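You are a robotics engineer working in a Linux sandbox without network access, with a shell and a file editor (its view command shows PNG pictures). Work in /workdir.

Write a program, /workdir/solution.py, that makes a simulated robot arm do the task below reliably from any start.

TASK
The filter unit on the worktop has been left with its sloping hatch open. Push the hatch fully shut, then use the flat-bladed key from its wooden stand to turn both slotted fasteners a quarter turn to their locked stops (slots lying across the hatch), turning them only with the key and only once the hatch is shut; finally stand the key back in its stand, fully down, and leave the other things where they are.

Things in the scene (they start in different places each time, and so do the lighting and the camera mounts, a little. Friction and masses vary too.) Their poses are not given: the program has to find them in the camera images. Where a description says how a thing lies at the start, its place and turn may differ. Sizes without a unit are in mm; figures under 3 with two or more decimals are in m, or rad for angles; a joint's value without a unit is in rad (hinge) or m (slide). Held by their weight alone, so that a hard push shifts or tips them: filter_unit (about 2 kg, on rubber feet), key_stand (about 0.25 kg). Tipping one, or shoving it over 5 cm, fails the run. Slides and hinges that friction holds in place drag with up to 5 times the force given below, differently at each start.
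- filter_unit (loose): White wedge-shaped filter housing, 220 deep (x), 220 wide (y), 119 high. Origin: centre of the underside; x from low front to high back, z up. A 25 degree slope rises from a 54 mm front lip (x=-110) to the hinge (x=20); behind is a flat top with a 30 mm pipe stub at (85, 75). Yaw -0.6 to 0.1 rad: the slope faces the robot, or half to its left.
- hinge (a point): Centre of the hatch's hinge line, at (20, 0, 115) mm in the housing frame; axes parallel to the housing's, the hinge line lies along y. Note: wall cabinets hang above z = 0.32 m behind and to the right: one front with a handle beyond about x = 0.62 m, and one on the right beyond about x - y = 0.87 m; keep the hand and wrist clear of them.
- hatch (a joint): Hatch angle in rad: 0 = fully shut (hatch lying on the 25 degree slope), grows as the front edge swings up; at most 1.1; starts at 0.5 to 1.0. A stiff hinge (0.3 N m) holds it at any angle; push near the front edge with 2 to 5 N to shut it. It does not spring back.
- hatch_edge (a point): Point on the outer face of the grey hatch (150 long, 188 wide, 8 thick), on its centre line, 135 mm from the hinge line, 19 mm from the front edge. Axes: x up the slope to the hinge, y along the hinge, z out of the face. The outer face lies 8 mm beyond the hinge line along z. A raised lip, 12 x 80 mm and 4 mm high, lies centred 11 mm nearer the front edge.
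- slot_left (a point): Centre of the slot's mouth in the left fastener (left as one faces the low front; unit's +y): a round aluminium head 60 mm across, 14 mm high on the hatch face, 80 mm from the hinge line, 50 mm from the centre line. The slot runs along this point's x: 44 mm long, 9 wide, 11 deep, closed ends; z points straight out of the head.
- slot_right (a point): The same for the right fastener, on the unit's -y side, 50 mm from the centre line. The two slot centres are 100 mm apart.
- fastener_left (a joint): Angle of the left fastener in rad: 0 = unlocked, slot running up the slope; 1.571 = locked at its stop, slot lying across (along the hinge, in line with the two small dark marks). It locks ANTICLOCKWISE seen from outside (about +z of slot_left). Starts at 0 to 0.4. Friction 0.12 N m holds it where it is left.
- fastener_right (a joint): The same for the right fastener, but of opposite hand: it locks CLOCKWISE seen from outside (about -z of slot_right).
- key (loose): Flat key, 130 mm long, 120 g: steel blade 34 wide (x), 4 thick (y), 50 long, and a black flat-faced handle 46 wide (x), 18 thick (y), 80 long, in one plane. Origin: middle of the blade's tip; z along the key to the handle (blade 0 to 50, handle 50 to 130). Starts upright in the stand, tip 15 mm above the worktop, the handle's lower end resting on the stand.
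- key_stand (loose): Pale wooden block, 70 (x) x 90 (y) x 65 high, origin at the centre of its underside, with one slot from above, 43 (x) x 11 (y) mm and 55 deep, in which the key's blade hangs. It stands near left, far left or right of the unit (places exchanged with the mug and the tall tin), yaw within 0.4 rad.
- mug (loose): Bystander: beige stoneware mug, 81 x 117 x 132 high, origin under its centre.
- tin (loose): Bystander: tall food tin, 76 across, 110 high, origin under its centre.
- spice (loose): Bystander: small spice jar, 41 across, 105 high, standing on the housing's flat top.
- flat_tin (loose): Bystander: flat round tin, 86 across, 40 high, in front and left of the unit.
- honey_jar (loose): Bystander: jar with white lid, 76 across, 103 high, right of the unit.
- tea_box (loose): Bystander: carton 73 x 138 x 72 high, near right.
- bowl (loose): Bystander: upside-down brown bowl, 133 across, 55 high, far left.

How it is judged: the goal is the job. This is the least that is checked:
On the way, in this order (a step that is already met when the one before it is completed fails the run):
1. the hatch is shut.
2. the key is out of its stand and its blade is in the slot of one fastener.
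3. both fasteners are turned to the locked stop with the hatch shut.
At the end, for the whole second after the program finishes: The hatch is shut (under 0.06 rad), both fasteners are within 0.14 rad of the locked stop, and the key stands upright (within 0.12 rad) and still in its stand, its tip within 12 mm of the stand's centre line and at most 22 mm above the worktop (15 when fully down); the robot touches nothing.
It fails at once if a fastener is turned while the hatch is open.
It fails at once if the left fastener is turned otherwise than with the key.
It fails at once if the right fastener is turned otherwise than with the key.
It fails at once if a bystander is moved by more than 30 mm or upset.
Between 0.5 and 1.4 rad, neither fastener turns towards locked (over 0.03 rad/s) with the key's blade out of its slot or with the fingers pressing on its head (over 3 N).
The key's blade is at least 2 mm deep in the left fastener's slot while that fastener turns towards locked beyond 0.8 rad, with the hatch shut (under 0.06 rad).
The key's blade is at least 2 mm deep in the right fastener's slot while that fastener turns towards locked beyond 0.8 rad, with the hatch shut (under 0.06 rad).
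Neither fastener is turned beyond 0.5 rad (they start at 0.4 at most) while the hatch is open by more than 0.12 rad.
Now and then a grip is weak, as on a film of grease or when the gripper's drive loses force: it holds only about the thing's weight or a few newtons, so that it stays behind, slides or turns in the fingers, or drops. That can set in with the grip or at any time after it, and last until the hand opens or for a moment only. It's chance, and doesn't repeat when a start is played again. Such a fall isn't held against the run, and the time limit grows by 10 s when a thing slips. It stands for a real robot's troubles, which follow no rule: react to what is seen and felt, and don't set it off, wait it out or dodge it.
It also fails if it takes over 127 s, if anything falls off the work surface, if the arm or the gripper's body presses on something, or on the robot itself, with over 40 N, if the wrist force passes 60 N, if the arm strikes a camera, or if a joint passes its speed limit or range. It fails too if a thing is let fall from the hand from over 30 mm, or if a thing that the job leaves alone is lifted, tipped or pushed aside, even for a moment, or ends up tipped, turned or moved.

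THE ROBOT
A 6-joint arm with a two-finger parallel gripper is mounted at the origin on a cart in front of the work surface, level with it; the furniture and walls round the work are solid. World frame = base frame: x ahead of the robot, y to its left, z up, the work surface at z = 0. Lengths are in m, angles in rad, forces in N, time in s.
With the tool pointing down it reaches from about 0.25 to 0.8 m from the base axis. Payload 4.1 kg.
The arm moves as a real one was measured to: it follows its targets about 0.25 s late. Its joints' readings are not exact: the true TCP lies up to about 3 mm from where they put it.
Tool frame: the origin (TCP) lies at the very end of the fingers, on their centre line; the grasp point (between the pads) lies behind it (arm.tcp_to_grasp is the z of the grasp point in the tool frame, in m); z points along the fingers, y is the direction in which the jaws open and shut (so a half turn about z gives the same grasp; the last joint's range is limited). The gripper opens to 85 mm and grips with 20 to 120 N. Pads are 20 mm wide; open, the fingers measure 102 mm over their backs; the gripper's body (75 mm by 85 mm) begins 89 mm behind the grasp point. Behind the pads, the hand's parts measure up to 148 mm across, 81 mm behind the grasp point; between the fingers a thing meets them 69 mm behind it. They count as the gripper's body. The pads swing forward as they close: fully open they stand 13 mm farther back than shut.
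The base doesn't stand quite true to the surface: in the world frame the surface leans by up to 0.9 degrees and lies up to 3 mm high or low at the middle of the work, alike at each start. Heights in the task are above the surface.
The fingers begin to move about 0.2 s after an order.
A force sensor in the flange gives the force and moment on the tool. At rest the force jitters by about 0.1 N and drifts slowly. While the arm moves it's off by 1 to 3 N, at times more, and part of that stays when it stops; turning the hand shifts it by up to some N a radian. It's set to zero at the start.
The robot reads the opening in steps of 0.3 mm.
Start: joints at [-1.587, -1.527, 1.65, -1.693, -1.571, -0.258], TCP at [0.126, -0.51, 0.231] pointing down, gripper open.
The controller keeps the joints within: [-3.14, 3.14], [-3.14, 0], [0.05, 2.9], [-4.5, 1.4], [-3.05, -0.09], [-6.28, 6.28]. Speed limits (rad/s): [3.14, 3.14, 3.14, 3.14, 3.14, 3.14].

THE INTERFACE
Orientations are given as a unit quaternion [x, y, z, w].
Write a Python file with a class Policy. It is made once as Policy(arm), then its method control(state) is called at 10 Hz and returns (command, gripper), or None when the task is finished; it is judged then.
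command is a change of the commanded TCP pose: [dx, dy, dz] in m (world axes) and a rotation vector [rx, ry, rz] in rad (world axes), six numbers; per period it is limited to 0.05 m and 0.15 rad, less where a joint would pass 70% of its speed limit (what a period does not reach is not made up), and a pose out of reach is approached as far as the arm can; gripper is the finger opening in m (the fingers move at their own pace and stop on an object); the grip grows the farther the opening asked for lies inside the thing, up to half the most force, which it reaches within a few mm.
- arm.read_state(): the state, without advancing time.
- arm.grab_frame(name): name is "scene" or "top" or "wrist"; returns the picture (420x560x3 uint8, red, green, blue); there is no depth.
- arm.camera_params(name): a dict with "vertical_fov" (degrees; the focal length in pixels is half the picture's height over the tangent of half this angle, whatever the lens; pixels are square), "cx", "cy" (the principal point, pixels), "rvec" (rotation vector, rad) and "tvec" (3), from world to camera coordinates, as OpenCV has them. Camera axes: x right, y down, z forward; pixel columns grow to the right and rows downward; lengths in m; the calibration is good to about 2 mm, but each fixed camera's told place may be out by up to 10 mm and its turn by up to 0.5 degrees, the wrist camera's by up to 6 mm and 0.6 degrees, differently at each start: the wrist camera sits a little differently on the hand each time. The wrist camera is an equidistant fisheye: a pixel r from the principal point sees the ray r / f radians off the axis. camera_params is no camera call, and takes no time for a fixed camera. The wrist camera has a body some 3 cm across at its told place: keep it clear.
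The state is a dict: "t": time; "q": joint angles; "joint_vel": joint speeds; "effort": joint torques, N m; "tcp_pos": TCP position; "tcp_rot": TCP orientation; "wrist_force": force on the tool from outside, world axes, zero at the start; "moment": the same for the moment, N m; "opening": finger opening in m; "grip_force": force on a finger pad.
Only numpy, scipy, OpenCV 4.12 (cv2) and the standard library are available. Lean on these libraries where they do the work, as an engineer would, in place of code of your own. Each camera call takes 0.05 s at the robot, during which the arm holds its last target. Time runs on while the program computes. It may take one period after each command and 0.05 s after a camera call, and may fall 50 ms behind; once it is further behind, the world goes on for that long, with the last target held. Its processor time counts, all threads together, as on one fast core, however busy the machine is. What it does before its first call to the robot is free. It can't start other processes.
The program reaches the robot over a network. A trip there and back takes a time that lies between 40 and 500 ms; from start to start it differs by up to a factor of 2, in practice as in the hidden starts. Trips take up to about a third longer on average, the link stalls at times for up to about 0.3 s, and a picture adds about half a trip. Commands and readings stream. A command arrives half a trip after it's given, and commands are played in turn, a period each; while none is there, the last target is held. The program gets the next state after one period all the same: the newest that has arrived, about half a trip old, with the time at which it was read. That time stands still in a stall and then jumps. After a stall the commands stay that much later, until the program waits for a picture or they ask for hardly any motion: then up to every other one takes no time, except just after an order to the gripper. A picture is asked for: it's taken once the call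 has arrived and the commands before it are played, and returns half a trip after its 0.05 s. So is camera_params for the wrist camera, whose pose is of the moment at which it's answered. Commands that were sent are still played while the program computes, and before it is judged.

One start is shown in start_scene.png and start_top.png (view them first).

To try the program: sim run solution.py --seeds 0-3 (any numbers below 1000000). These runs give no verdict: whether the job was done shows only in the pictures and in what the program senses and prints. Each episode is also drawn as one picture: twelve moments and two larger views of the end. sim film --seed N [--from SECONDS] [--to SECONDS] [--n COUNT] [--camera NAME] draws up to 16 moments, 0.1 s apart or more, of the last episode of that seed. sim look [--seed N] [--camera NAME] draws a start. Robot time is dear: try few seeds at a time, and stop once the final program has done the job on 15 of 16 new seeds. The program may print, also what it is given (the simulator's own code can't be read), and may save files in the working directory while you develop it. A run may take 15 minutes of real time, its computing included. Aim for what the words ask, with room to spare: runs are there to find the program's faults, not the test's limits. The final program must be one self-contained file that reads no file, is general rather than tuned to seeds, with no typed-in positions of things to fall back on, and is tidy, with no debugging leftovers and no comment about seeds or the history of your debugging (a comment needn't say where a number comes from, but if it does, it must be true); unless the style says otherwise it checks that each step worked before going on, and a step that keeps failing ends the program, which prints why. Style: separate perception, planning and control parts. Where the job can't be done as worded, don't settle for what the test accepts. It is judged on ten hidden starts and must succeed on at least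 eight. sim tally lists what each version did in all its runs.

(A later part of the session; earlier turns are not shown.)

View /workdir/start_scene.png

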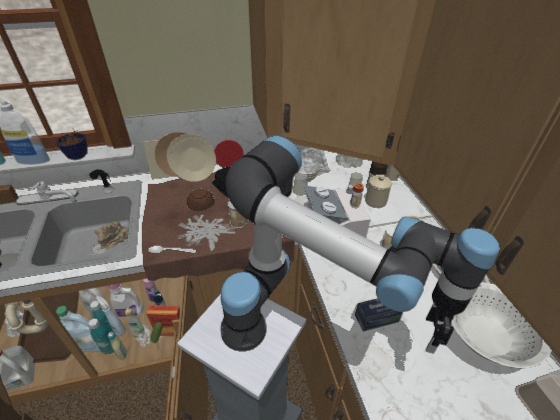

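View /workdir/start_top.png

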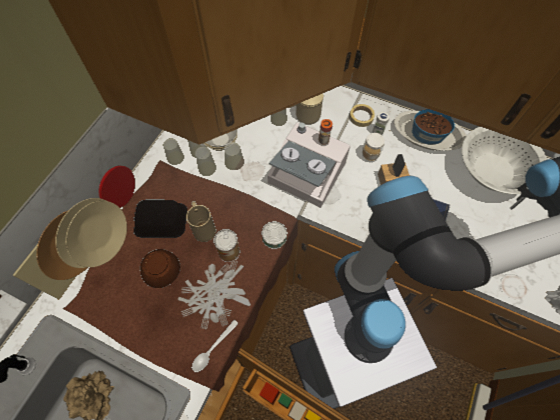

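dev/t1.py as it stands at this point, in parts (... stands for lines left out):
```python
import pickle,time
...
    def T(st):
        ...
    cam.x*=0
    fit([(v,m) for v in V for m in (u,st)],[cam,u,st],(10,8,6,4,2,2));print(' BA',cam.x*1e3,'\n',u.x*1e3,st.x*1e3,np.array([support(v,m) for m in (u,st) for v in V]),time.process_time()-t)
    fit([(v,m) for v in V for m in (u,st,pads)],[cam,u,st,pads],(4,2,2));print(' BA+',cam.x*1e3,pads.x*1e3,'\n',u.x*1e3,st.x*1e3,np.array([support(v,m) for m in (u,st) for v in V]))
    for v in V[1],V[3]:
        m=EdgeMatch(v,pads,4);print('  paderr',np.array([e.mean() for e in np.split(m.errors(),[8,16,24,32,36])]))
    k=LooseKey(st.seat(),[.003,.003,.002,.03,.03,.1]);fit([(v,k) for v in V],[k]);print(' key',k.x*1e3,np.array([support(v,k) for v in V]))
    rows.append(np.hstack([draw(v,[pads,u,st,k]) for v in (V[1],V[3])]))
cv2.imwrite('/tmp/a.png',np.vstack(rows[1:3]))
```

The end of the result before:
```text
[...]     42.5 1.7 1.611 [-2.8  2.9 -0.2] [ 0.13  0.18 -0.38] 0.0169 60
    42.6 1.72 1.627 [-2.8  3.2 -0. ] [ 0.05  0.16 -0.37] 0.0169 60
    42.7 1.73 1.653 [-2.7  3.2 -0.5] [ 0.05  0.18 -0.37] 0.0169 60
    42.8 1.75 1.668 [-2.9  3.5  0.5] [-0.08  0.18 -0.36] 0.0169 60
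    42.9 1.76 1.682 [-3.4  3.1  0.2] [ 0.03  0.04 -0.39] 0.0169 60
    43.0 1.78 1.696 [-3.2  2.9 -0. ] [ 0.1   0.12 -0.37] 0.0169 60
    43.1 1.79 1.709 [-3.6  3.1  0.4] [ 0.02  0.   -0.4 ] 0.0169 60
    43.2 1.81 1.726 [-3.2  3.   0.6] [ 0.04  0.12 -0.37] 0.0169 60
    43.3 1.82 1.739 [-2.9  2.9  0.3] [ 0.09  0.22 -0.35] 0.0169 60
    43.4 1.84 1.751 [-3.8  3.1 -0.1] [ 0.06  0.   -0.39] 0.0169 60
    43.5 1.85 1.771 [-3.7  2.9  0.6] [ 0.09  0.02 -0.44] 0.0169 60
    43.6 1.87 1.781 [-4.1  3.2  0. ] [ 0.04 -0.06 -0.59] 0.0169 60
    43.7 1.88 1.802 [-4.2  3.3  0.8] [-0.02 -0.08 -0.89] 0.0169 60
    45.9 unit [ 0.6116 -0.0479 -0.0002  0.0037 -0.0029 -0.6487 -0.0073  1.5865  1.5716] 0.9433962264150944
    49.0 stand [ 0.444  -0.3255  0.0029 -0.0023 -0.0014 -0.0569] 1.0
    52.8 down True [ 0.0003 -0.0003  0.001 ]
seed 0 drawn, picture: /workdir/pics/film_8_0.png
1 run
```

```bash
cd /workdir; cat > dev/lib.py <<'E'
import pickle,time,sys
for f in 'a_head b_perc c_plan viz'.split(): exec(open(f'/workdir/dev/{f}.py').read())
np.set_printoptions(precision=3,suppress=True,linewidth=180)
def T(st): return to_pose(np.r_[st['tcp_pos'],Rotation.from_quat(st['tcp_rot']).as_rotvec()])
def load(s):
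    P,L,par=pickle.load(open(f'/workdir/data/run{s}.pkl','rb'))
    return P,L,{n:Camera(n,p,T(L[0][0])) for n,p in par.items()}
def sheet(ims,n,f='/tmp/a.png'):
    ims=list(ims);ims+=[ims[0]*0]*(-len(ims)%n)
    cv2.imwrite(f,np.vstack([np.hstack(ims[i:i+n]) for i in range(0,len(ims),n)]))
def gam(p): return cv2.putText((255*(p['im'][...,::-1]/255)**.7).astype('u1').copy(),'%.1f'%p['st']['t'],(5,20),0,.7,(0,0,255),2)
E
python3 -c "
exec(open('dev/lib.py').read())
P,L,C=load(0)
for st,tg,f,m,g in L:
  t=st['t']
  if 7.5<t<12.7 or 26.3<t<28 or 31.4<t<33 or 38.5<t<39.6 or 52.5<t<54.5: print(round(t,2),(difference(T(st),tg)[:3]*1e3).round(1),(st['tcp_pos']*1e3).round(1),f.round(1),m.round(2),round(st['opening'],4),round(st['grip_force']))
sheet([gam(p) for p in P],4)
"
```

View /tmp/a.png

View /workdir/pics/film_8_0.png

```text
7.58 [-34.7  -2.6  29.8] [467.6   3.3 272.1] [ 0.3 -0.  -0.6] [ 0.01 -0.01 -0.01] 0.0 0
7.67 [-35.7  -2.7  35.9] [472.7   3.6 270.9] [-0.8 -0.1  0.4] [ 0.01 -0.   -0.01] 0.0 0
7.78 [-36.4  -2.8  40.2] [478.1   4.  267.9] [-0.1  0.2  0.6] [ 0.02 -0.01 -0.01] 0.0 0
7.87 [-37.2  -2.9  43. ] [483.3   4.3 263.4] [ 0.3 -0.2  1. ] [ 0.01 -0.01 -0.02] 0.0 0
7.96 [-37.9  -3.   44.8] [488.7   4.6 257.9] [-0.4 -0.4  0.6] [ 0.    0.01 -0.01] 0.0 0
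8.07 [-37.   -2.9  44.2] [495.7   5.1 250. ] [0.4 0.6 0.2] [ 0.03 -0.01 -0.02] 0.0 0
8.18 [-35.5  -2.8  42.7] [501.8   5.5 243. ] [-0.4  0.   0.6] [ 0.02 -0.   -0.03] 0.0 0
8.27 [-31.1  -2.5  48.9] [507.2   5.9 236.5] [ 0.3 -0.1  0.3] [ 0.03 -0.01 -0.03] 0.0 0
8.34 [-26.8  -2.2  52.3] [511.5   6.2 231.4] [-0.2 -0.8  1.5] [ 0.01 -0.   -0.03] 0.0 0
8.46 [-18.8  -2.5  50. ] [518.3   6.7 223.3] [ 0.   0.2 -0.1] [-0.   -0.01 -0.  ] 0.0 0
8.57 [-11.2  -2.9  48.1] [524.8   7.2 215.6] [ 0.8 -0.1 -0.9] [ 0.01 -0.01 -0.01] 0.0 0
8.68 [-4.2 -3.2 46.4] [530.6   7.7 208.1] [ 0.7 -0.3 -0.6] [ 0.01 -0.04  0.01] 0.0 0
8.78 [ 0.8 -3.8 43.6] [534.4   8.  199.6] [ 1.9  0.1 -0.4] [ 0.03 -0.03 -0.01] 0.0 0
8.88 [ 4.2 -4.4 39.7] [536.6   8.3 189.9] [ 0.3  0.4 -1. ] [ 0.05 -0.01 -0.01] 0.0 0
8.97 [ 5.7 -4.7 38.3] [537.1   8.7 182.6] [ 0.6 -1.   0. ] [ 0.01 -0.01 -0.02] 0.0 0
9.06 [ 6.2 -4.7 38.4] [536.9   9.1 176.8] [-0.4 -0.1 -0.4] [ 0.02  0.01 -0.03] 0.0 0
9.17 [ 6.1 -4.3 37.4] [536.1   9.9 169.9] [ 0.7  0.2 -0.3] [ 0.02 -0.   -0.02] 0.0 0
9.28 [ 5.3 -3.6 36.4] [535.   10.8 163. ] [-0.   0.5  5.1] [-0.22 -0.22 -0.05] -0.0 2
9.38 [ 4.5 -2.8 37.3] [534.1  11.6 157.9] [-2.2  1.8  4.9] [ 0.04  0.36 -0.11] -0.0 2
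9.45 [ 3.6 -2.  38.9] [533.3  12.2 153.5] [-2.9  1.9  4.9] [ 0.12  0.42 -0.11] -0.0 2
9.57 [ 2.1 -0.8 37.9] [532.2  13.1 146.5] [-2.8  2.1  4.8] [ 0.24  0.46 -0.08] -0.0 2
9.67 [ 0.8  0.3 37.9] [531.3  13.7 140.7] [-3.3  1.7  4.9] [ 0.32  0.48 -0.05] -0.0 2
9.78 [-0.5  1.4 37.4] [530.7  14.2 134.2] [-2.8  2.5  4.2] [ 0.42  0.45 -0.02] -0.0 2
9.87 [-1.9  2.5 37.7] [530.3  14.4 128.8] [-2.7  3.   3.7] [0.51 0.42 0.03] -0.0 2
9.96 [-3.2  3.6 38. ] [530.1  14.5 123.3] [-2.5  2.6  3.8] [0.54 0.35 0.05] -0.0 2
10.01 [-4.5  4.7 40.8] [530.1  14.5 120.3] [-2.6  3.3  3.1] [0.58 0.32 0.07] -0.0 2
10.12 [-4.6  4.7 34.5] [530.3  14.3 113.4] [-1.1  4.2  3.2] [0.62 0.2  0.12] -0.0 2
10.26 [-4.3  4.4 27.4] [530.8  13.8 105.5] [-1.6  3.6  3. ] [0.71 0.06 0.19] 0.0 2
10.37 [-3.8  4.  21.7] [531.5  13.2  99.1] [-1.1  3.6  3.3] [ 0.8  -0.02  0.25] 0.0 2
10.47 [-3.1  3.4 16.6] [532.4  12.4  93.3] [0.3 4.9 3.1] [ 0.9  -0.15  0.31] 0.0 2
10.56 [-2.4  2.8 12.2] [533.4  11.6  88.2] [0.7 4.2 3.3] [ 0.85 -0.46  0.39] 0.0 2
10.68 [-1.5  2.1  7.9] [534.5  10.7  83.2] [2.4 4.  3.8] [ 0.8  -0.76  0.45] 0.0 2
10.78 [-1.2  1.8  6.3] [535.   10.2  80.9] [1.6 3.6 3.9] [ 0.76 -0.84  0.45] 0.0 2
10.86 [-1.1  1.7  5.9] [535.3  10.   79.8] [1.8 3.9 4. ] [ 0.74 -0.83  0.45] 0.0 2
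10.98 [-1.   1.6  5.2] [535.7   9.7  78.4] [2.2 4.2 3.5] [ 0.8  -0.83  0.46] 0.0 2
11.07 [-1.   1.6  5.1] [535.9   9.5  77.6] [1.4 4.3 3.2] [ 0.8  -0.76  0.45] 0.0 2
11.18 [-1.   1.6  5. ] [536.2   9.3  76.8] [1.2 4.1 3. ] [ 0.87 -0.78  0.48] 0.0 2
11.24 [-1.1  1.7  5.2] [536.3   9.2  76.2] [1.5 4.3 2.8] [ 0.89 -0.76  0.48] 0.0 2
11.38 [-1.   1.7  4.9] [536.6   8.9  75.3] [1.  4.1 3. ] [ 0.93 -0.71  0.51] 0.0 2
11.47 [-1.   1.7  5. ] [536.8   8.7  74.6] [0.7 4.7 3. ] [ 0.96 -0.67  0.51] 0.0 2
11.53 [-1.1  1.8  5.2] [537.    8.6  74.1] [0.6 4.7 3.9] [ 0.93 -0.63  0.51] 0.0 2
11.68 [ 0.9  0.2 -0. ] [537.4   8.5  73.4] [-11.9   9.9  17.9] [1.27 1.34 0.02] 0.0 12
11.74 [ 4.3 -2.5 -9.3] [537.5   8.4  73.2] [-19.4  13.2  26.1] [ 1.39  2.66 -0.32] 0.0 17
11.86 [  9.5  -6.7 -23.2] [537.8   8.4  72.9] [-28.6  16.5  37.9] [ 1.2  4.  -0.8] 0.0 24
11.97 [ 13.5  -9.8 -32.4] [538.4   8.1  72.8] [-29.9  17.3  43. ] [ 1.03  3.88 -0.84] 0.0 27
12.07 [ 15.5 -11.3 -37. ] [538.8   7.9  72.7] [-30.4  17.3  45. ] [ 0.86  3.79 -0.87] 0.0 28
12.18 [ 11.6  -8.6 -41.4] [538.2   8.1  73.5] [1.4 2.9 8.3] [ 0.07 -1.25  0.35] 0.0 5
12.24 [  3.3  -3.2 -50.6] [536.4   8.6  74.5] [ 0.5  0.3 -1.6] [ 0.03  0.05 -0.04] 0.0 0
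12.38 [-10.    7.2 -56.7] [532.8  11.4  83.9] [ 0.2  0.3 -1.1] [ 0.01  0.01 -0.03] 0.0 0
12.48 [-26.3  20.1 -67.4] [529.4  14.4  93.8] [ 0.9  0.6 -0.1] [ 0.03 -0.03 -0.  ] 0.0 0
12.54 [-37.6  29.  -78.1] [527.8  15.8  98.4] [ 0.3  0.6 -0.5] [ 0.04  0.01 -0.02] 0.0 0
12.68 [-45.2  35.  -79.4] [526.6  16.8 107.4] [-0.2  0.3 -1.3] [ 0.07  0.06 -0.02] 0.0013 0
26.34 [-1.8  1.3  4.6] [510.3 -36.7 163.4] [-0.4 -0.2  0.4] [-0.02  0.   -0.01] 0.0169 60
26.48 [-1.8  1.2  4.4] [510.7 -37.  162.4] [-0.5 -0.2  0.7] [-0.02  0.01 -0.02] 0.0169 60
26.57 [-1.8  1.3  4.5] [510.9 -37.2 161.8] [-0.4 -0.2  0.6] [-0.02  0.01 -0.02] 0.0169 60
26.68 [-1.8  1.3  4.5] [511.2 -37.4 161.1] [-0.6 -0.   0.3] [-0.02  0.01 -0.02] 0.0169 60
26.77 [-1.8  1.3  4.6] [511.4 -37.5 160.4] [-0.2 -0.4  0.2] [-0.02  0.01 -0.01] 0.0169 60
26.87 [-1.8  1.3  4.6] [511.7 -37.7 159.7] [-0.8 -0.4  0.3] [-0.02  0.01 -0.02] 0.0169 60
26.92 [-2.   1.4  4.9] [511.8 -37.9 159.3] [-0.4 -0.2  0.3] [-0.02  0.01 -0.02] 0.0169 60
26.92 [-2.2  1.6  5.7] [511.8 -37.9 159.3] [-0.4 -0.2  0.3] [-0.02  0.01 -0.02] 0.0169 60
27.14 [ 1.6 -1.  -2.4] [512.8 -38.3 158.8] [-9.4  5.9 15.3] [-0.42  0.42 -0.42] 0.0169 62
27.28 [ 2.3 -1.2 -2.5] [513.5 -38.6 158.7] [-15.2  10.3  25.5] [-0.75  0.71 -0.7 ] 0.0169 64
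27.36 [ 2.6 -1.4 -2.6] [513.8 -38.7 158.6] [-18.1  11.7  29.7] [-0.88  0.87 -0.85] 0.0169 65
27.48 [ 3.  -1.6 -2.6] [514.3 -38.9 158.6] [-23.3  15.   37.7] [-1.08  1.22 -1.11] 0.0169 66
27.57 [ 3.5 -1.7 -2.7] [514.7 -39.1 158.5] [-28.4  18.   45.4] [-1.22  1.71 -1.4 ] 0.0169 67
27.66 [ 3.6 -1.7 -2.6] [514.8 -39.1 158.6] [-27.2  17.5  43.8] [-1.15  1.6  -1.33] 0.0169 67
27.74 [ 2.7 -1.3 -2.1] [514.  -38.6 159.1] [-8.1  6.1 17.8] [-0.78 -0.41 -0.21] 0.0169 63
27.83 [ 1.6 -0.6 -1.9] [512.6 -38.1 159.3] [-1.1  0.8  1.8] [-0.17 -0.15 -0.02] 0.0169 60
27.98 [ 0.8 -0.  -1. ] [511.6 -37.6 160.1] [-0.9  0.3  0.1] [-0.01  0.01 -0.02] 0.0169 60
31.46 [-0.  -0.4 -0.1] [506.4 -36.8 159.1] [-2.3  0.5  0.5] [-0.16  0.64  0.32] 0.0169 60
31.57 [-0.1 -0.2 -0.2] [506.4 -36.7 159.1] [-2.5 -0.1  0.6] [-0.28  0.67  0.55] 0.0169 60
31.67 [-0.3  0.  -0.3] [506.3 -36.7 159. ] [-2.   0.3  0.6] [-0.34  0.66  0.74] 0.0169 61
31.77 [-0.6  0.3 -0.5] [506.3 -36.6 159. ] [-1.6  0.1  0.8] [-0.46  0.64  0.98] 0.0169 62
31.82 [-0.8  0.5 -0.6] [506.3 -36.6 159. ] [-1.3  0.1  0.9] [-0.51  0.62  1.08] 0.0169 62
31.82 [-0.9  0.6 -0.6] [506.3 -36.6 159. ] [-1.3  0.1  0.9] [-0.51  0.62  1.08] 0.0169 62
32.07 [ 1.3 -0.9 -6.6] [506.3 -36.5 159. ] [-0.4  0.3  0.5] [-0.67  0.41  1.68] 0.0169 67
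32.18 [  3.6  -2.4 -12.5] [506.4 -36.3 159.1] [-0.8  1.3  1.6] [-0.28  0.53  1.58] 0.0169 66
32.27 [  5.8  -4.2 -18.4] [506.4 -36.4 159.1] [-2.1  1.9  1.4] [0.01 0.73 1.02] 0.0169 62
32.38 [  8.1  -6.  -24.3] [506.5 -36.6 159.1] [-2.8  2.1  1.9] [0.34 0.78 0.25] 0.0169 60
32.46 [  8.2  -6.2 -24.3] [506.6 -36.8 159.1] [-1.5  0.9 -0.2] [0.18 0.29 0.05] 0.0169 60
32.55 [  8.5  -6.4 -24.1] [506.9 -37.  159.3] [-0.2 -0.   0. ] [-0.01 -0.03  0.12] 0.0169 60
32.67 [  8.   -6.1 -22.6] [506.4 -36.7 160.8] [-0.  -0.3 -0.4] [-0.   -0.02  0.11] 0.0169 60
32.73 [  7.3  -5.6 -20.5] [505.7 -36.2 162.9] [-0.   0.6  0.1] [ 0.02 -0.03  0.11] 0.0169 60
32.83 [  5.8  -4.4 -16.1] [504.2 -35.  167.3] [-0.8  0.2 -0. ] [0.   0.   0.11] 0.0169 60
32.95 [  3.6  -2.8 -10. ] [502.  -33.4 173.4] [-0.   0.  -0.3] [-0.02 -0.02  0.1 ] 0.0169 60
38.53 [-1.7  1.3  4.2] [575.3  43.2 160.7] [0.2 0.4 0.1] [ 0.02 -0.01  0.01] 0.0169 60
38.63 [-1.7  1.3  4.3] [575.6  43.  160.1] [-0.2  0.5 -0.5] [0.02 0.   0.01] 0.0169 60
38.73 [-1.7  1.3  4.3] [575.8  42.8 159.4] [ 0.   0.6 -0.2] [ 0.02 -0.    0.01] 0.0169 60
38.81 [ 1.  -0.8 -2.7] [576.1  42.7 159.1] [-3.6  2.4  5.1] [-0.11  0.09 -0.11] 0.0169 61
38.94 [ 1.7 -1.  -2.8] [576.7  42.5 159. ] [-8.1  5.8 13. ] [-0.31  0.23 -0.28] 0.0169 62
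39.01 [ 2.  -1.1 -2.9] [577.   42.4 158.9] [-11.3   7.   18. ] [-0.43  0.31 -0.38] 0.0169 63
39.13 [ 2.6 -1.2 -3. ] [577.6  42.3 158.9] [-16.4  10.4  25.6] [-0.61  0.48 -0.56] 0.0169 64
39.21 [ 2.9 -1.3 -3. ] [577.9  42.2 158.8] [-19.3  11.6  30. ] [-0.73  0.59 -0.67] 0.0169 65
39.33 [ 2.2 -0.9 -2.6] [577.2  42.6 159.3] [-5.2  4.8 10.3] [-0.28 -0.35 -0.02] 0.0169 61
39.42 [ 1.1 -0.7 -2.3] [576.2  42.8 159.5] [-0.1  0.4 -0.5] [0.04 0.03 0.  ] 0.0169 60
39.49 [ 0.4 -0.7 -1.7] [575.6  43.  160.1] [-0.1  0.4 -0.5] [0.02 0.01 0.01] 0.0169 60
52.51 [-0.1 -0.   5. ] [ 447.7 -325.5   90.4] [-0.2 -0.7 -0.1] [0.   0.01 0.  ] 0.0169 60
52.56 [-0.1 -0.   5.3] [ 447.7 -325.5   89.9] [ 0.  -0.5  0. ] [-0.01  0.   -0.  ] 0.0169 60
52.69 [-0.1 -0.   4.9] [ 447.7 -325.5   88.8] [-0.2 -0.   0.5] [0.04 0.04 0.01] 0.0169 60
52.79 [ 0.  0. -1.] [ 448.  -325.8   88.5] [-2.5  1.9 10.5] [ 0.51 -0.01  0.12] 0.0169 61
52.9 [ 0.3 -0.3 -1.2] [ 448.3 -326.1   88.3] [-4.6  2.8 19.2] [ 0.88 -0.12  0.21] 0.0169 63
52.98 [ 0.6 -0.6 -1.3] [ 448.5 -326.4   88.2] [-5.9  4.  26.3] [ 1.21 -0.17  0.27] 0.0169 63
53.09 [ 0.9 -0.8 -1.4] [ 448.9 -326.6   88.1] [-9.8  8.4 37.8] [2.28 0.16 0.47] 0.0169 65
53.2 [ 1.1 -1.1 -1.4] [ 449.1 -326.8   88.1] [-9.   7.5 38.3] [ 2.12 -0.04  0.43] 0.0169 65
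53.31 [ 0.8 -0.8 -1.2] [ 448.7 -326.6   88.4] [ 2.3 -1.3  9.6] [-0.49 -1.39 -0.07] 0.0169 61
53.39 [ 0.4 -0.4 -1. ] [ 448.3 -326.2   88.6] [ 0.2 -0.1  2. ] [-0.05 -0.28 -0.01] 0.0175 32
53.47 [-0.  -0.1 -0.9] [ 448.  -325.9   88.6] [-0.5  0.3  1.5] [ 0.01 -0.05 -0.  ] 0.028 0
53.6 [-0.  -0.  -6.6] [ 448.  -325.8   89.1] [-0.3  0.2  0.9] [ 0.01 -0.06 -0.01] 0.0477 0
53.69 [ -0.   -0.1 -18.9] [ 448.  -325.9   89.3] [-0.3 -0.   0.7] [-0.01 -0.05  0.  ] 0.0499 0
53.77 [ -0.   -0.1 -37.6] [ 448.  -325.9   89.4] [-0.5  0.   0.8] [-0.   -0.06 -0.01] 0.0499 0
53.9 [ -0.   -0.1 -62.5] [ 448.  -325.9   89.5] [-0.4 -0.4  1.1] [-0.   -0.05 -0.01] 0.0499 0
54.0 [ -0.  -0. -81.] [ 447.9 -325.8   89.7] [-0.3 -0.   0.2] [-0.   -0.04 -0.01] 0.0499 0
54.08 [ -0.1   0.  -92. ] [ 447.9 -325.8   91.2] [-0.2 -0.   0.6] [ 0.   -0.04  0.  ] 0.0499 0
54.2 [ -0.   -0.  -90.8] [ 447.9 -325.8   98.7] [-0.5 -0.1  0.1] [ 0.01 -0.03 -0.  ] 0.0499 0
54.29 [  0.1  -0.2 -80.3] [ 448.  -326.   109.2] [ 0.1  0.2 -0.2] [ 0.02 -0.03  0.  ] 0.0499 0
54.41 [  0.3  -0.6 -60.6] [ 448.3 -326.4  128.9] [0.3 0.3 1. ] [ 0.01 -0.07  0.01] 0.0499 0
```

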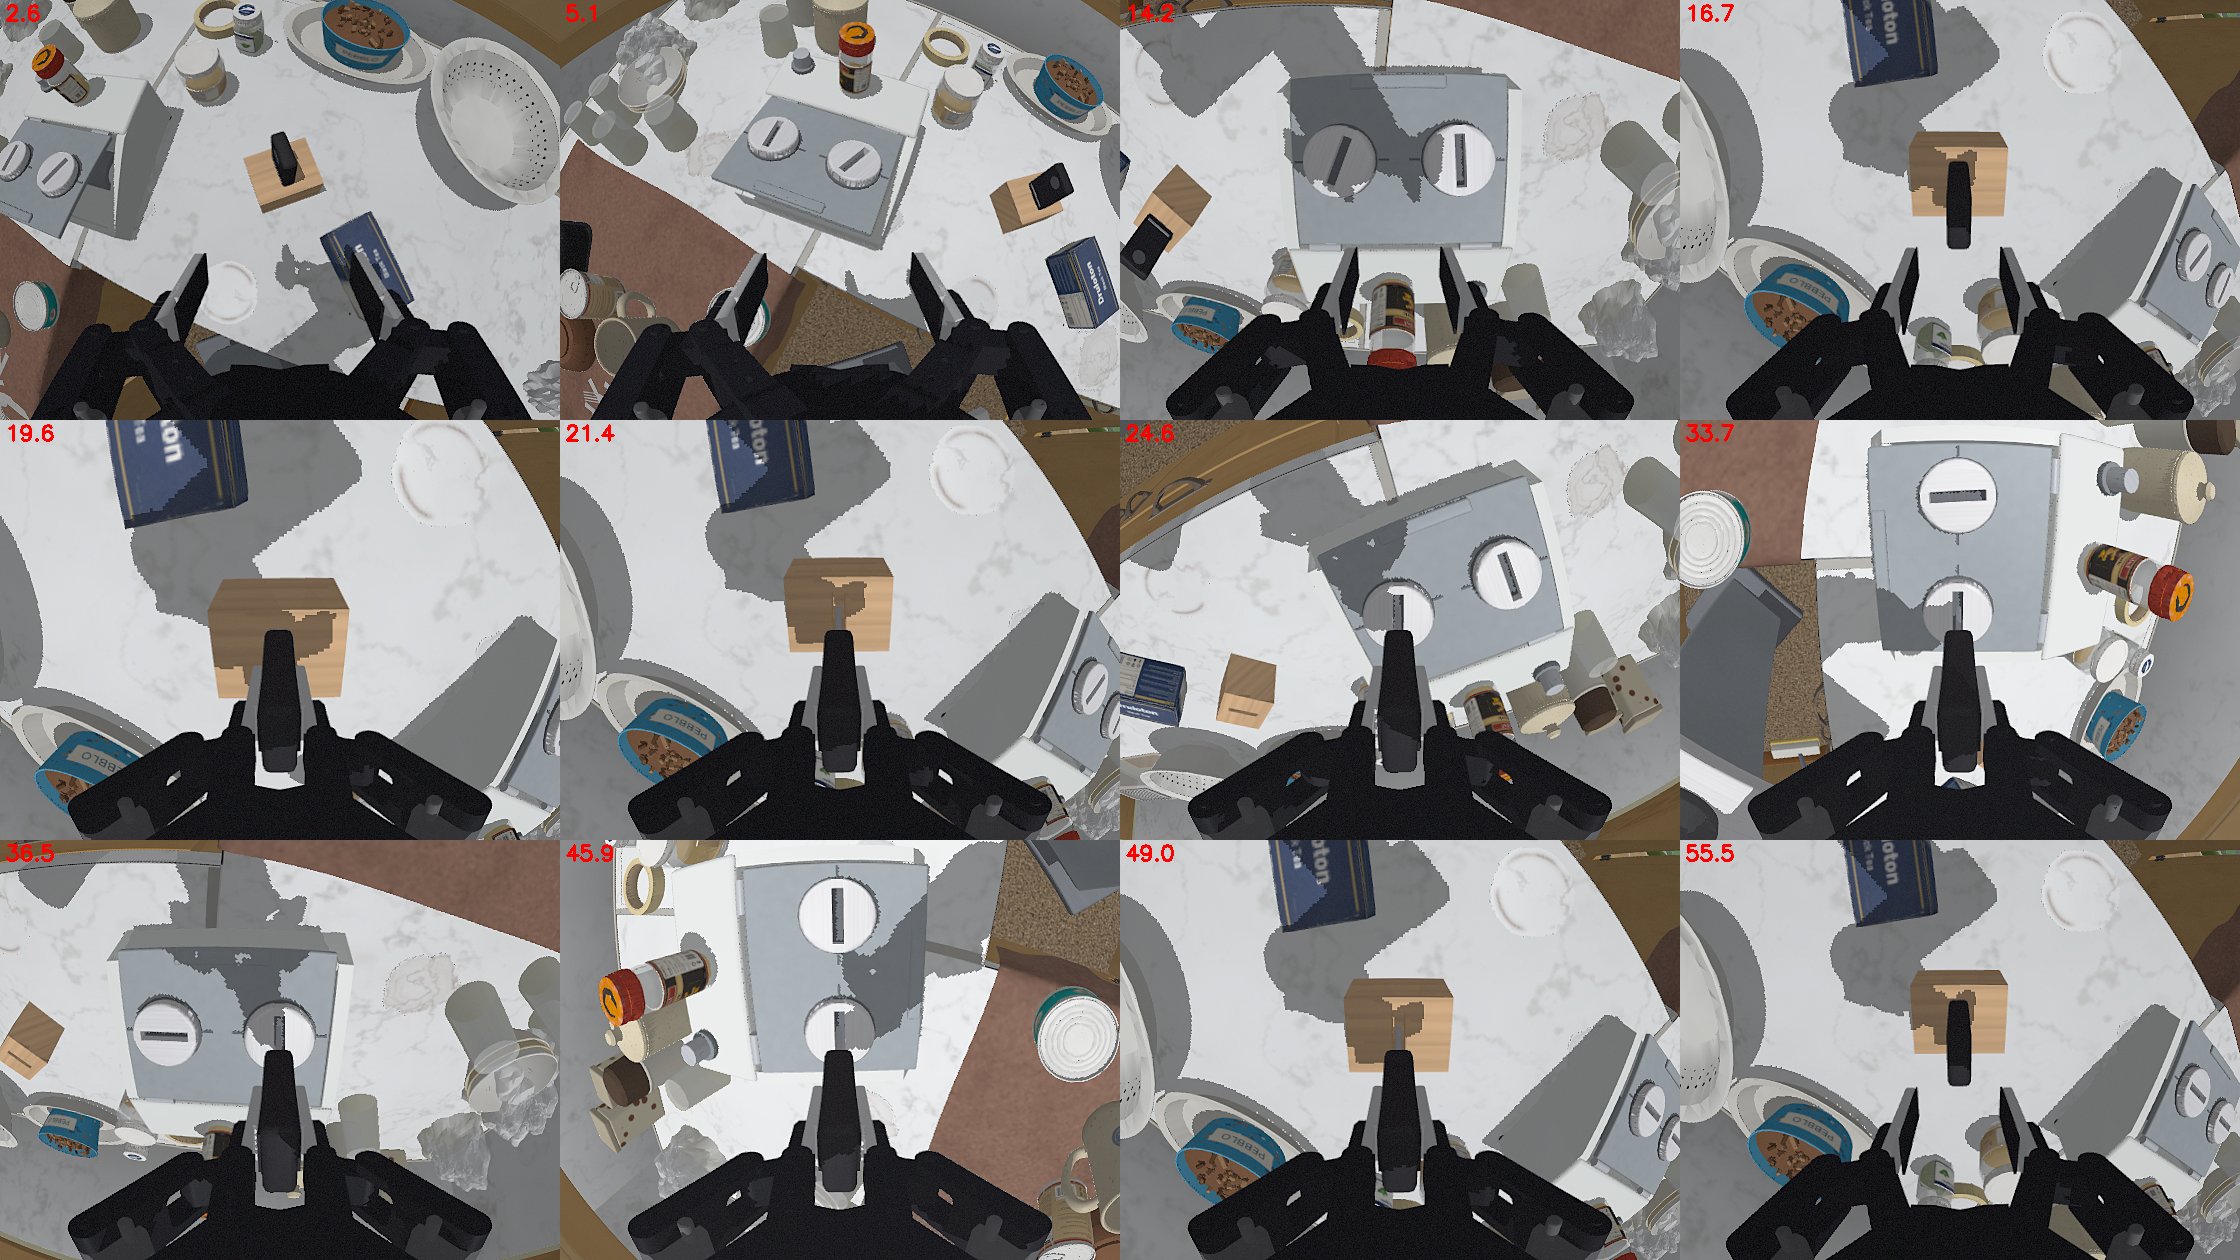

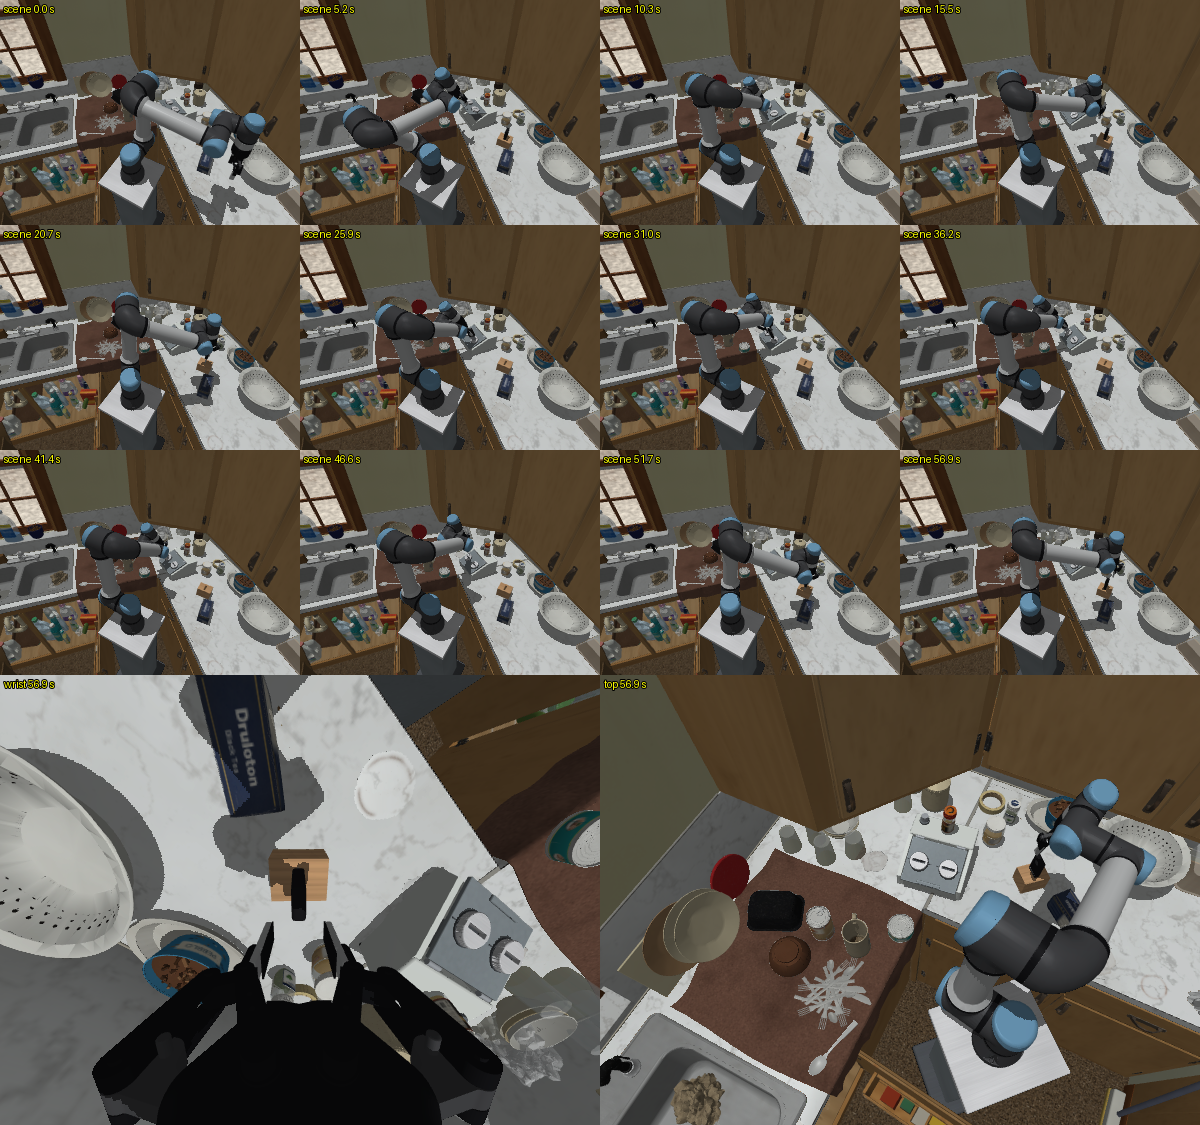

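```bash
cd /workdir; cat > dev/t3.py <<'E'
exec(open('dev/lib.py').read())
P,L,C=load(0)
def ray(c,u,v):
    f=210/np.tan(c.half_fov);return c.mount[:3,3],c.mount[:3,:3]@[(u-c.centre[0])/f,(v-c.centre[1])/f,1]
o,a=ray(C['top'],352,81);_,b=ray(C['top'],559,150);n=np.cross(a,b)
for uv in ((390,157),(470,226),(559,305)):
    s,d=ray(C['scene'],*uv);p=s+d*((o-s)@n)/(d@n);print(p,p[0]-p[1])
for uv in ((130+525/2,70+(1100-920)/2),(130+(1932-1320)/2,70+(1185-920)/2)):
    s,d=ray(C['top'],*uv);p=s+d*(.065-s[2])/d[2];print('stand',p,p[0]-p[1])
q=np.array([l[0]['q'] for l in L]);print(q.min(0),q.max(0)); v=abs(np.array([l[0]['joint_vel'] for l in L]));print(v.max(0),[L[i][0]['t'] for i in v.argmax(0)])
ims=[]
for p in P[4:11]:
    cam=C['wrist'];cam.x=p['snap']['camera']['x']
    v=View(cam,p['im'],T(p['st']),p['st']['opening']);hm=v.hand.copy();v.hand*=0
    h=HeldKey(p['snap']['held']['gripped']);h.sigma=np.array([.01,.001,.01,.01,.2,.01])
    i0=draw(v,[h],4)[640:1520,960:1280]
    fit([(v,h)],[h]);print(h.x*1e3,support(v,h),(h.in_tool()-h.gripped)[:3,3]*1e3);v.hand=hm
    ims+=[i0,draw(v,[h],4)[640:1520,960:1280]]
sheet(ims[:12],6)
E
python3 dev/t3.py
```

View /tmp/a.png

```text
[ 1.235 -0.141 -0.004] 1.3754063916275758
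[-2.102 -0.206  2.347] -1.8961881878919122
[-1.103 -0.141  1.675] -0.9623076506870534
stand [ 0.541 -0.327  0.065] 0.86789447357694
stand [ 0.336 -0.388  0.065] 0.7233812782272383
[-1.587 -2.247  1.65  -2.76  -2.047 -4.526] [ 0.065 -1.45   2.277 -1.693 -1.24  -0.035]
[1.188 0.605 0.622 0.678 0.926 2.006] [22.9833, 1.0917, 22.4083, 22.8, 22.9833, 22.9083]
[  1.313   0.139  -1.069   0.202 -22.182  -0.462] 0.4431818181818182 [-3.018  0.157  1.714]
[  1.489   0.115  -1.181  -1.141 -24.843  -0.405] 0.4659090909090909 [-3.402  0.012  1.904]
[ 1.719 -0.008 -1.38  -3.403  9.543 -2.492] 0.6363636363636364 [-0.555 -0.313  1.525]
[ 1.871  0.105 -1.673  0.584  1.2    0.097] 0.625 [-1.376  0.158  2.004]
[ 1.999  0.219 -1.985  3.252  3.179  1.487] 0.6704545454545454 [-1.262  0.512  2.297]
[ 1.791  0.061 -1.685 -6.682  0.403 -1.854] 0.5681818181818182 [-1.365 -0.541  2.011]
[  1.522   0.095  -1.201   1.323 -23.25   -0.678] 0.4659090909090909 [-3.29   0.213  1.905]
```

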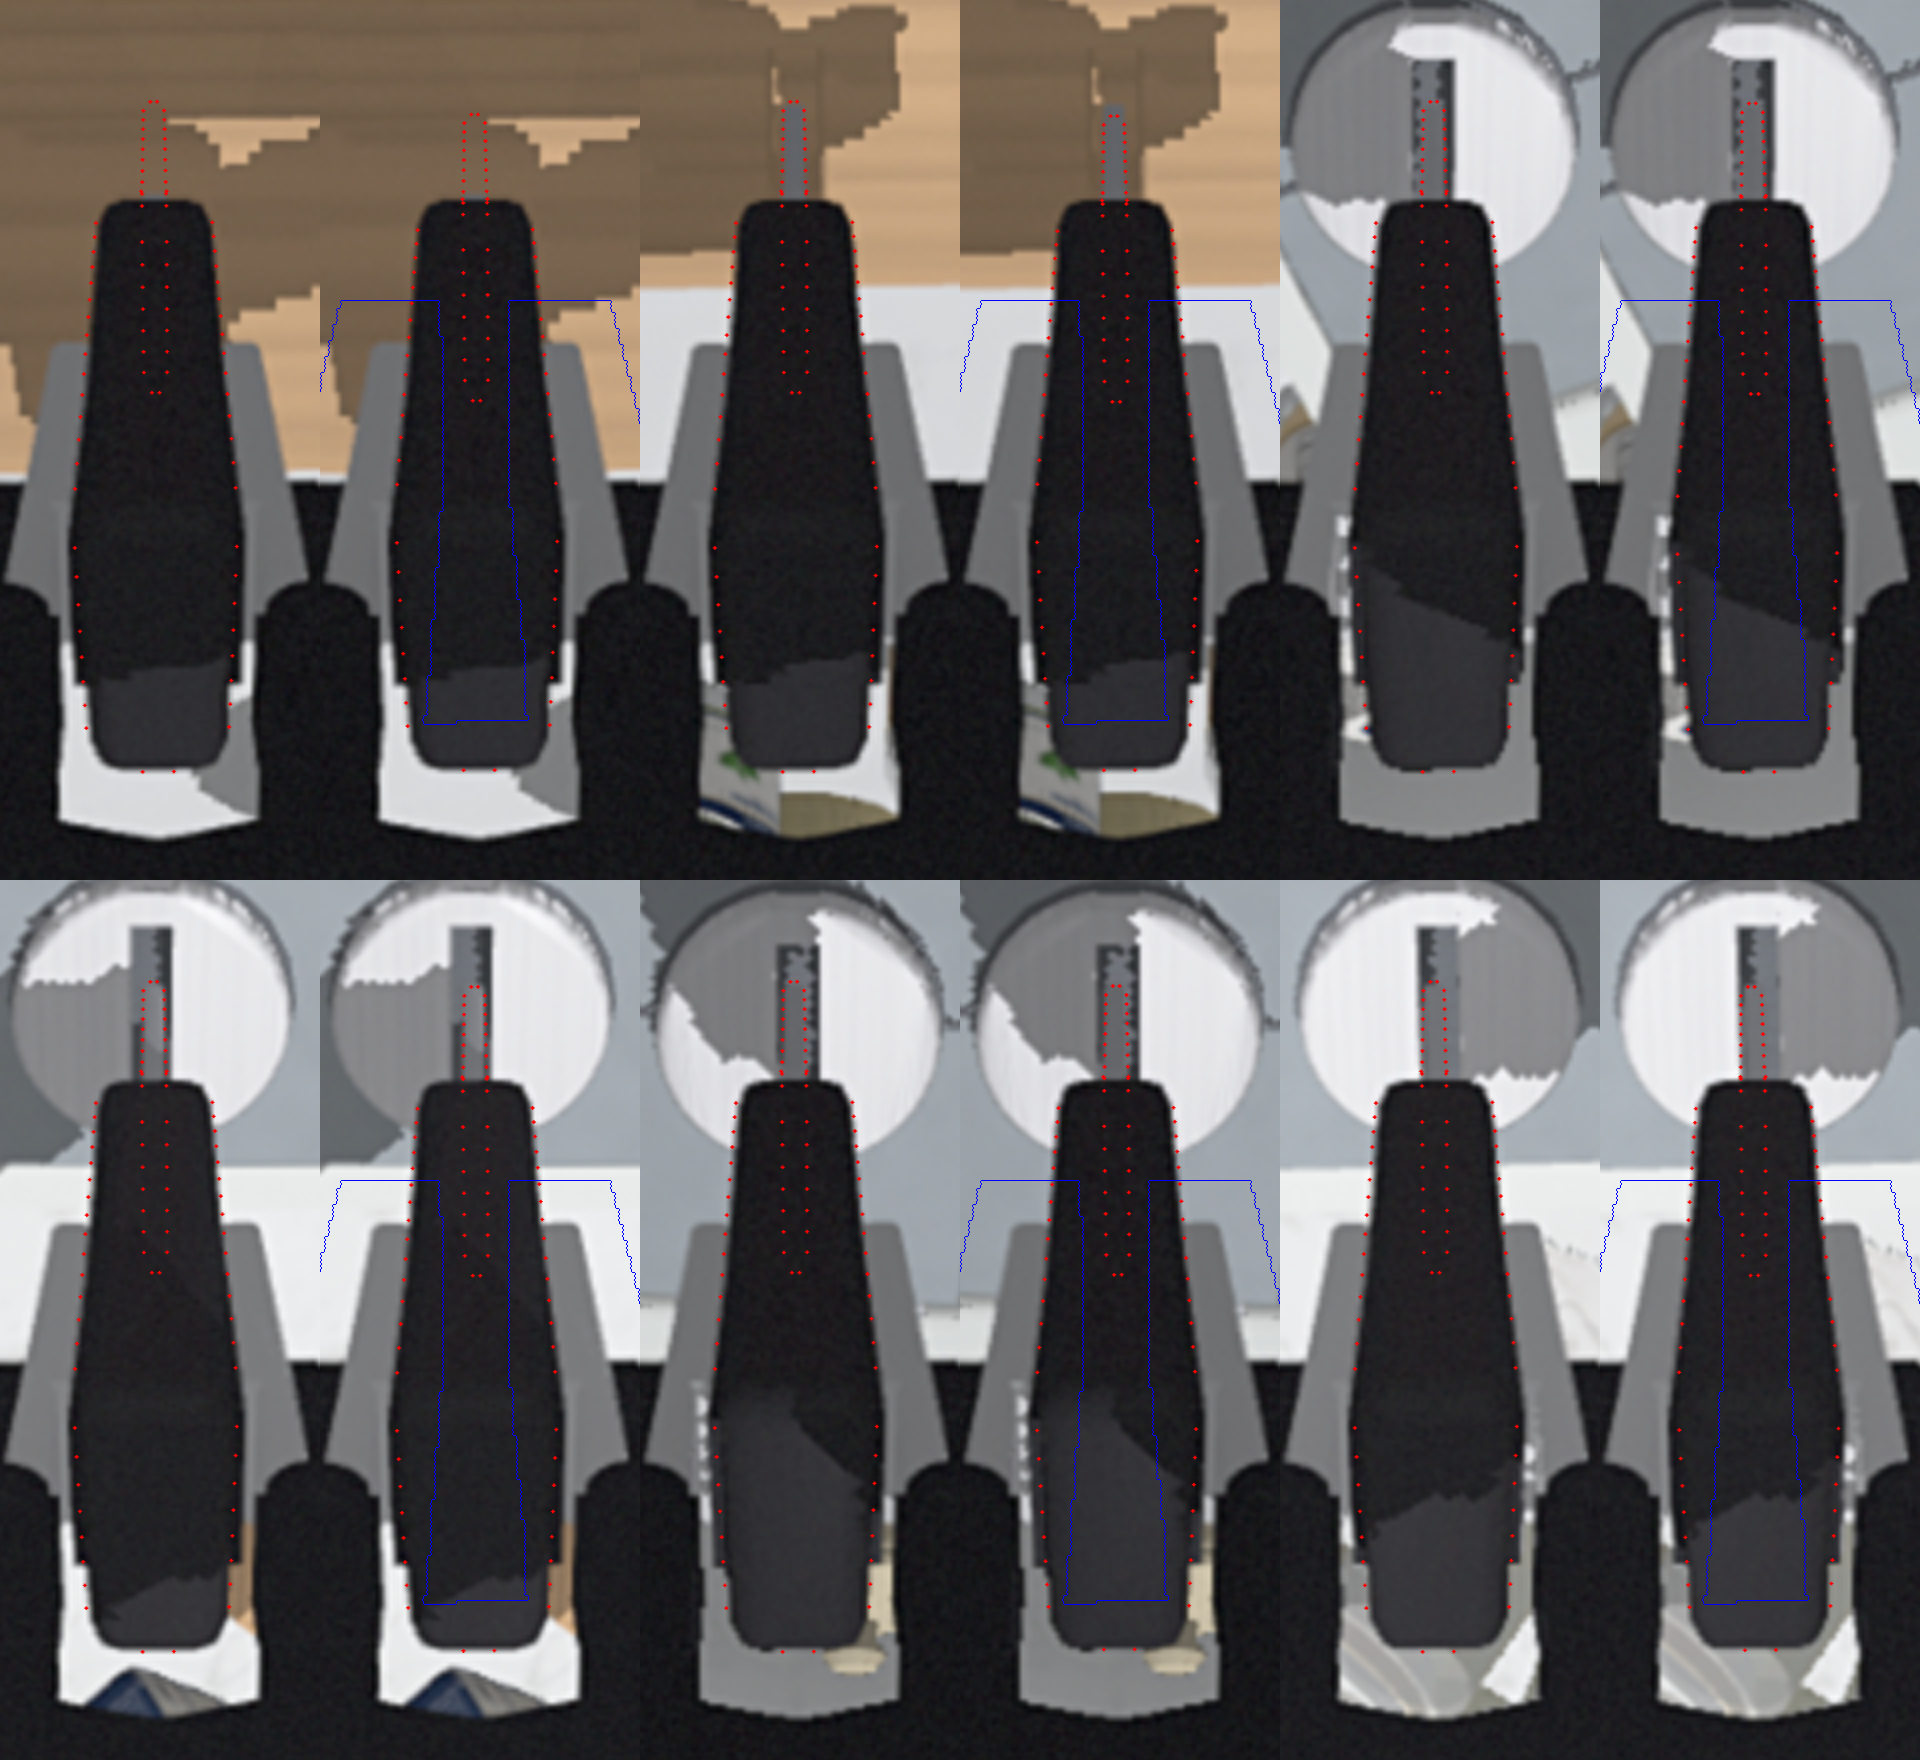

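```bash
cd /workdir; cat > dev/t4.py <<'E'
exec(open('dev/lib.py').read())
P,L,C=load(0)
def ray(c,u,v):
    f=210/np.tan(c.half_fov);return c.mount[:3,3],c.mount[:3,:3]@[(u-c.centre[0])/f,(v-c.centre[1])/f,1]
for n,a,b in (('corner',(352,81),(390,157)),('left',(195,141),(253,138)),('handleF',(228,110),(281,112)),('handleR',(517,109),(476,207)),('hinge',(349,60),(384,131))):
    o,d=ray(C['top'],*a);s,e=ray(C['scene'],*b);t=np.linalg.lstsq(np.c_[d,-e],s-o,rcond=None)[0];print(n,o+d*t[0],s+e*t[1])
D,_=pickle.load(open('data/s0.pkl','rb'))
sheet([cv2.resize((255*(D[i]['im'][40:260,160:560,::-1]/255)**.6).astype('u1'),None,fx=4,fy=4,interpolation=cv2.INTER_CUBIC) for i in (4,5)],1)
E
python3 dev/t4.py
```

View /tmp/a.png

```text
corner [ 0.743 -0.216  0.297] [ 0.745 -0.218  0.3  ]
left [0.657 0.329 0.323] [0.627 0.349 0.3  ]
handleF [0.639 0.222 0.436] [0.645 0.218 0.441]
handleR [ 0.389 -0.527  0.428] [ 0.391 -0.529  0.432]
hinge [ 0.726 -0.177  0.412] [ 0.727 -0.178  0.414]
```

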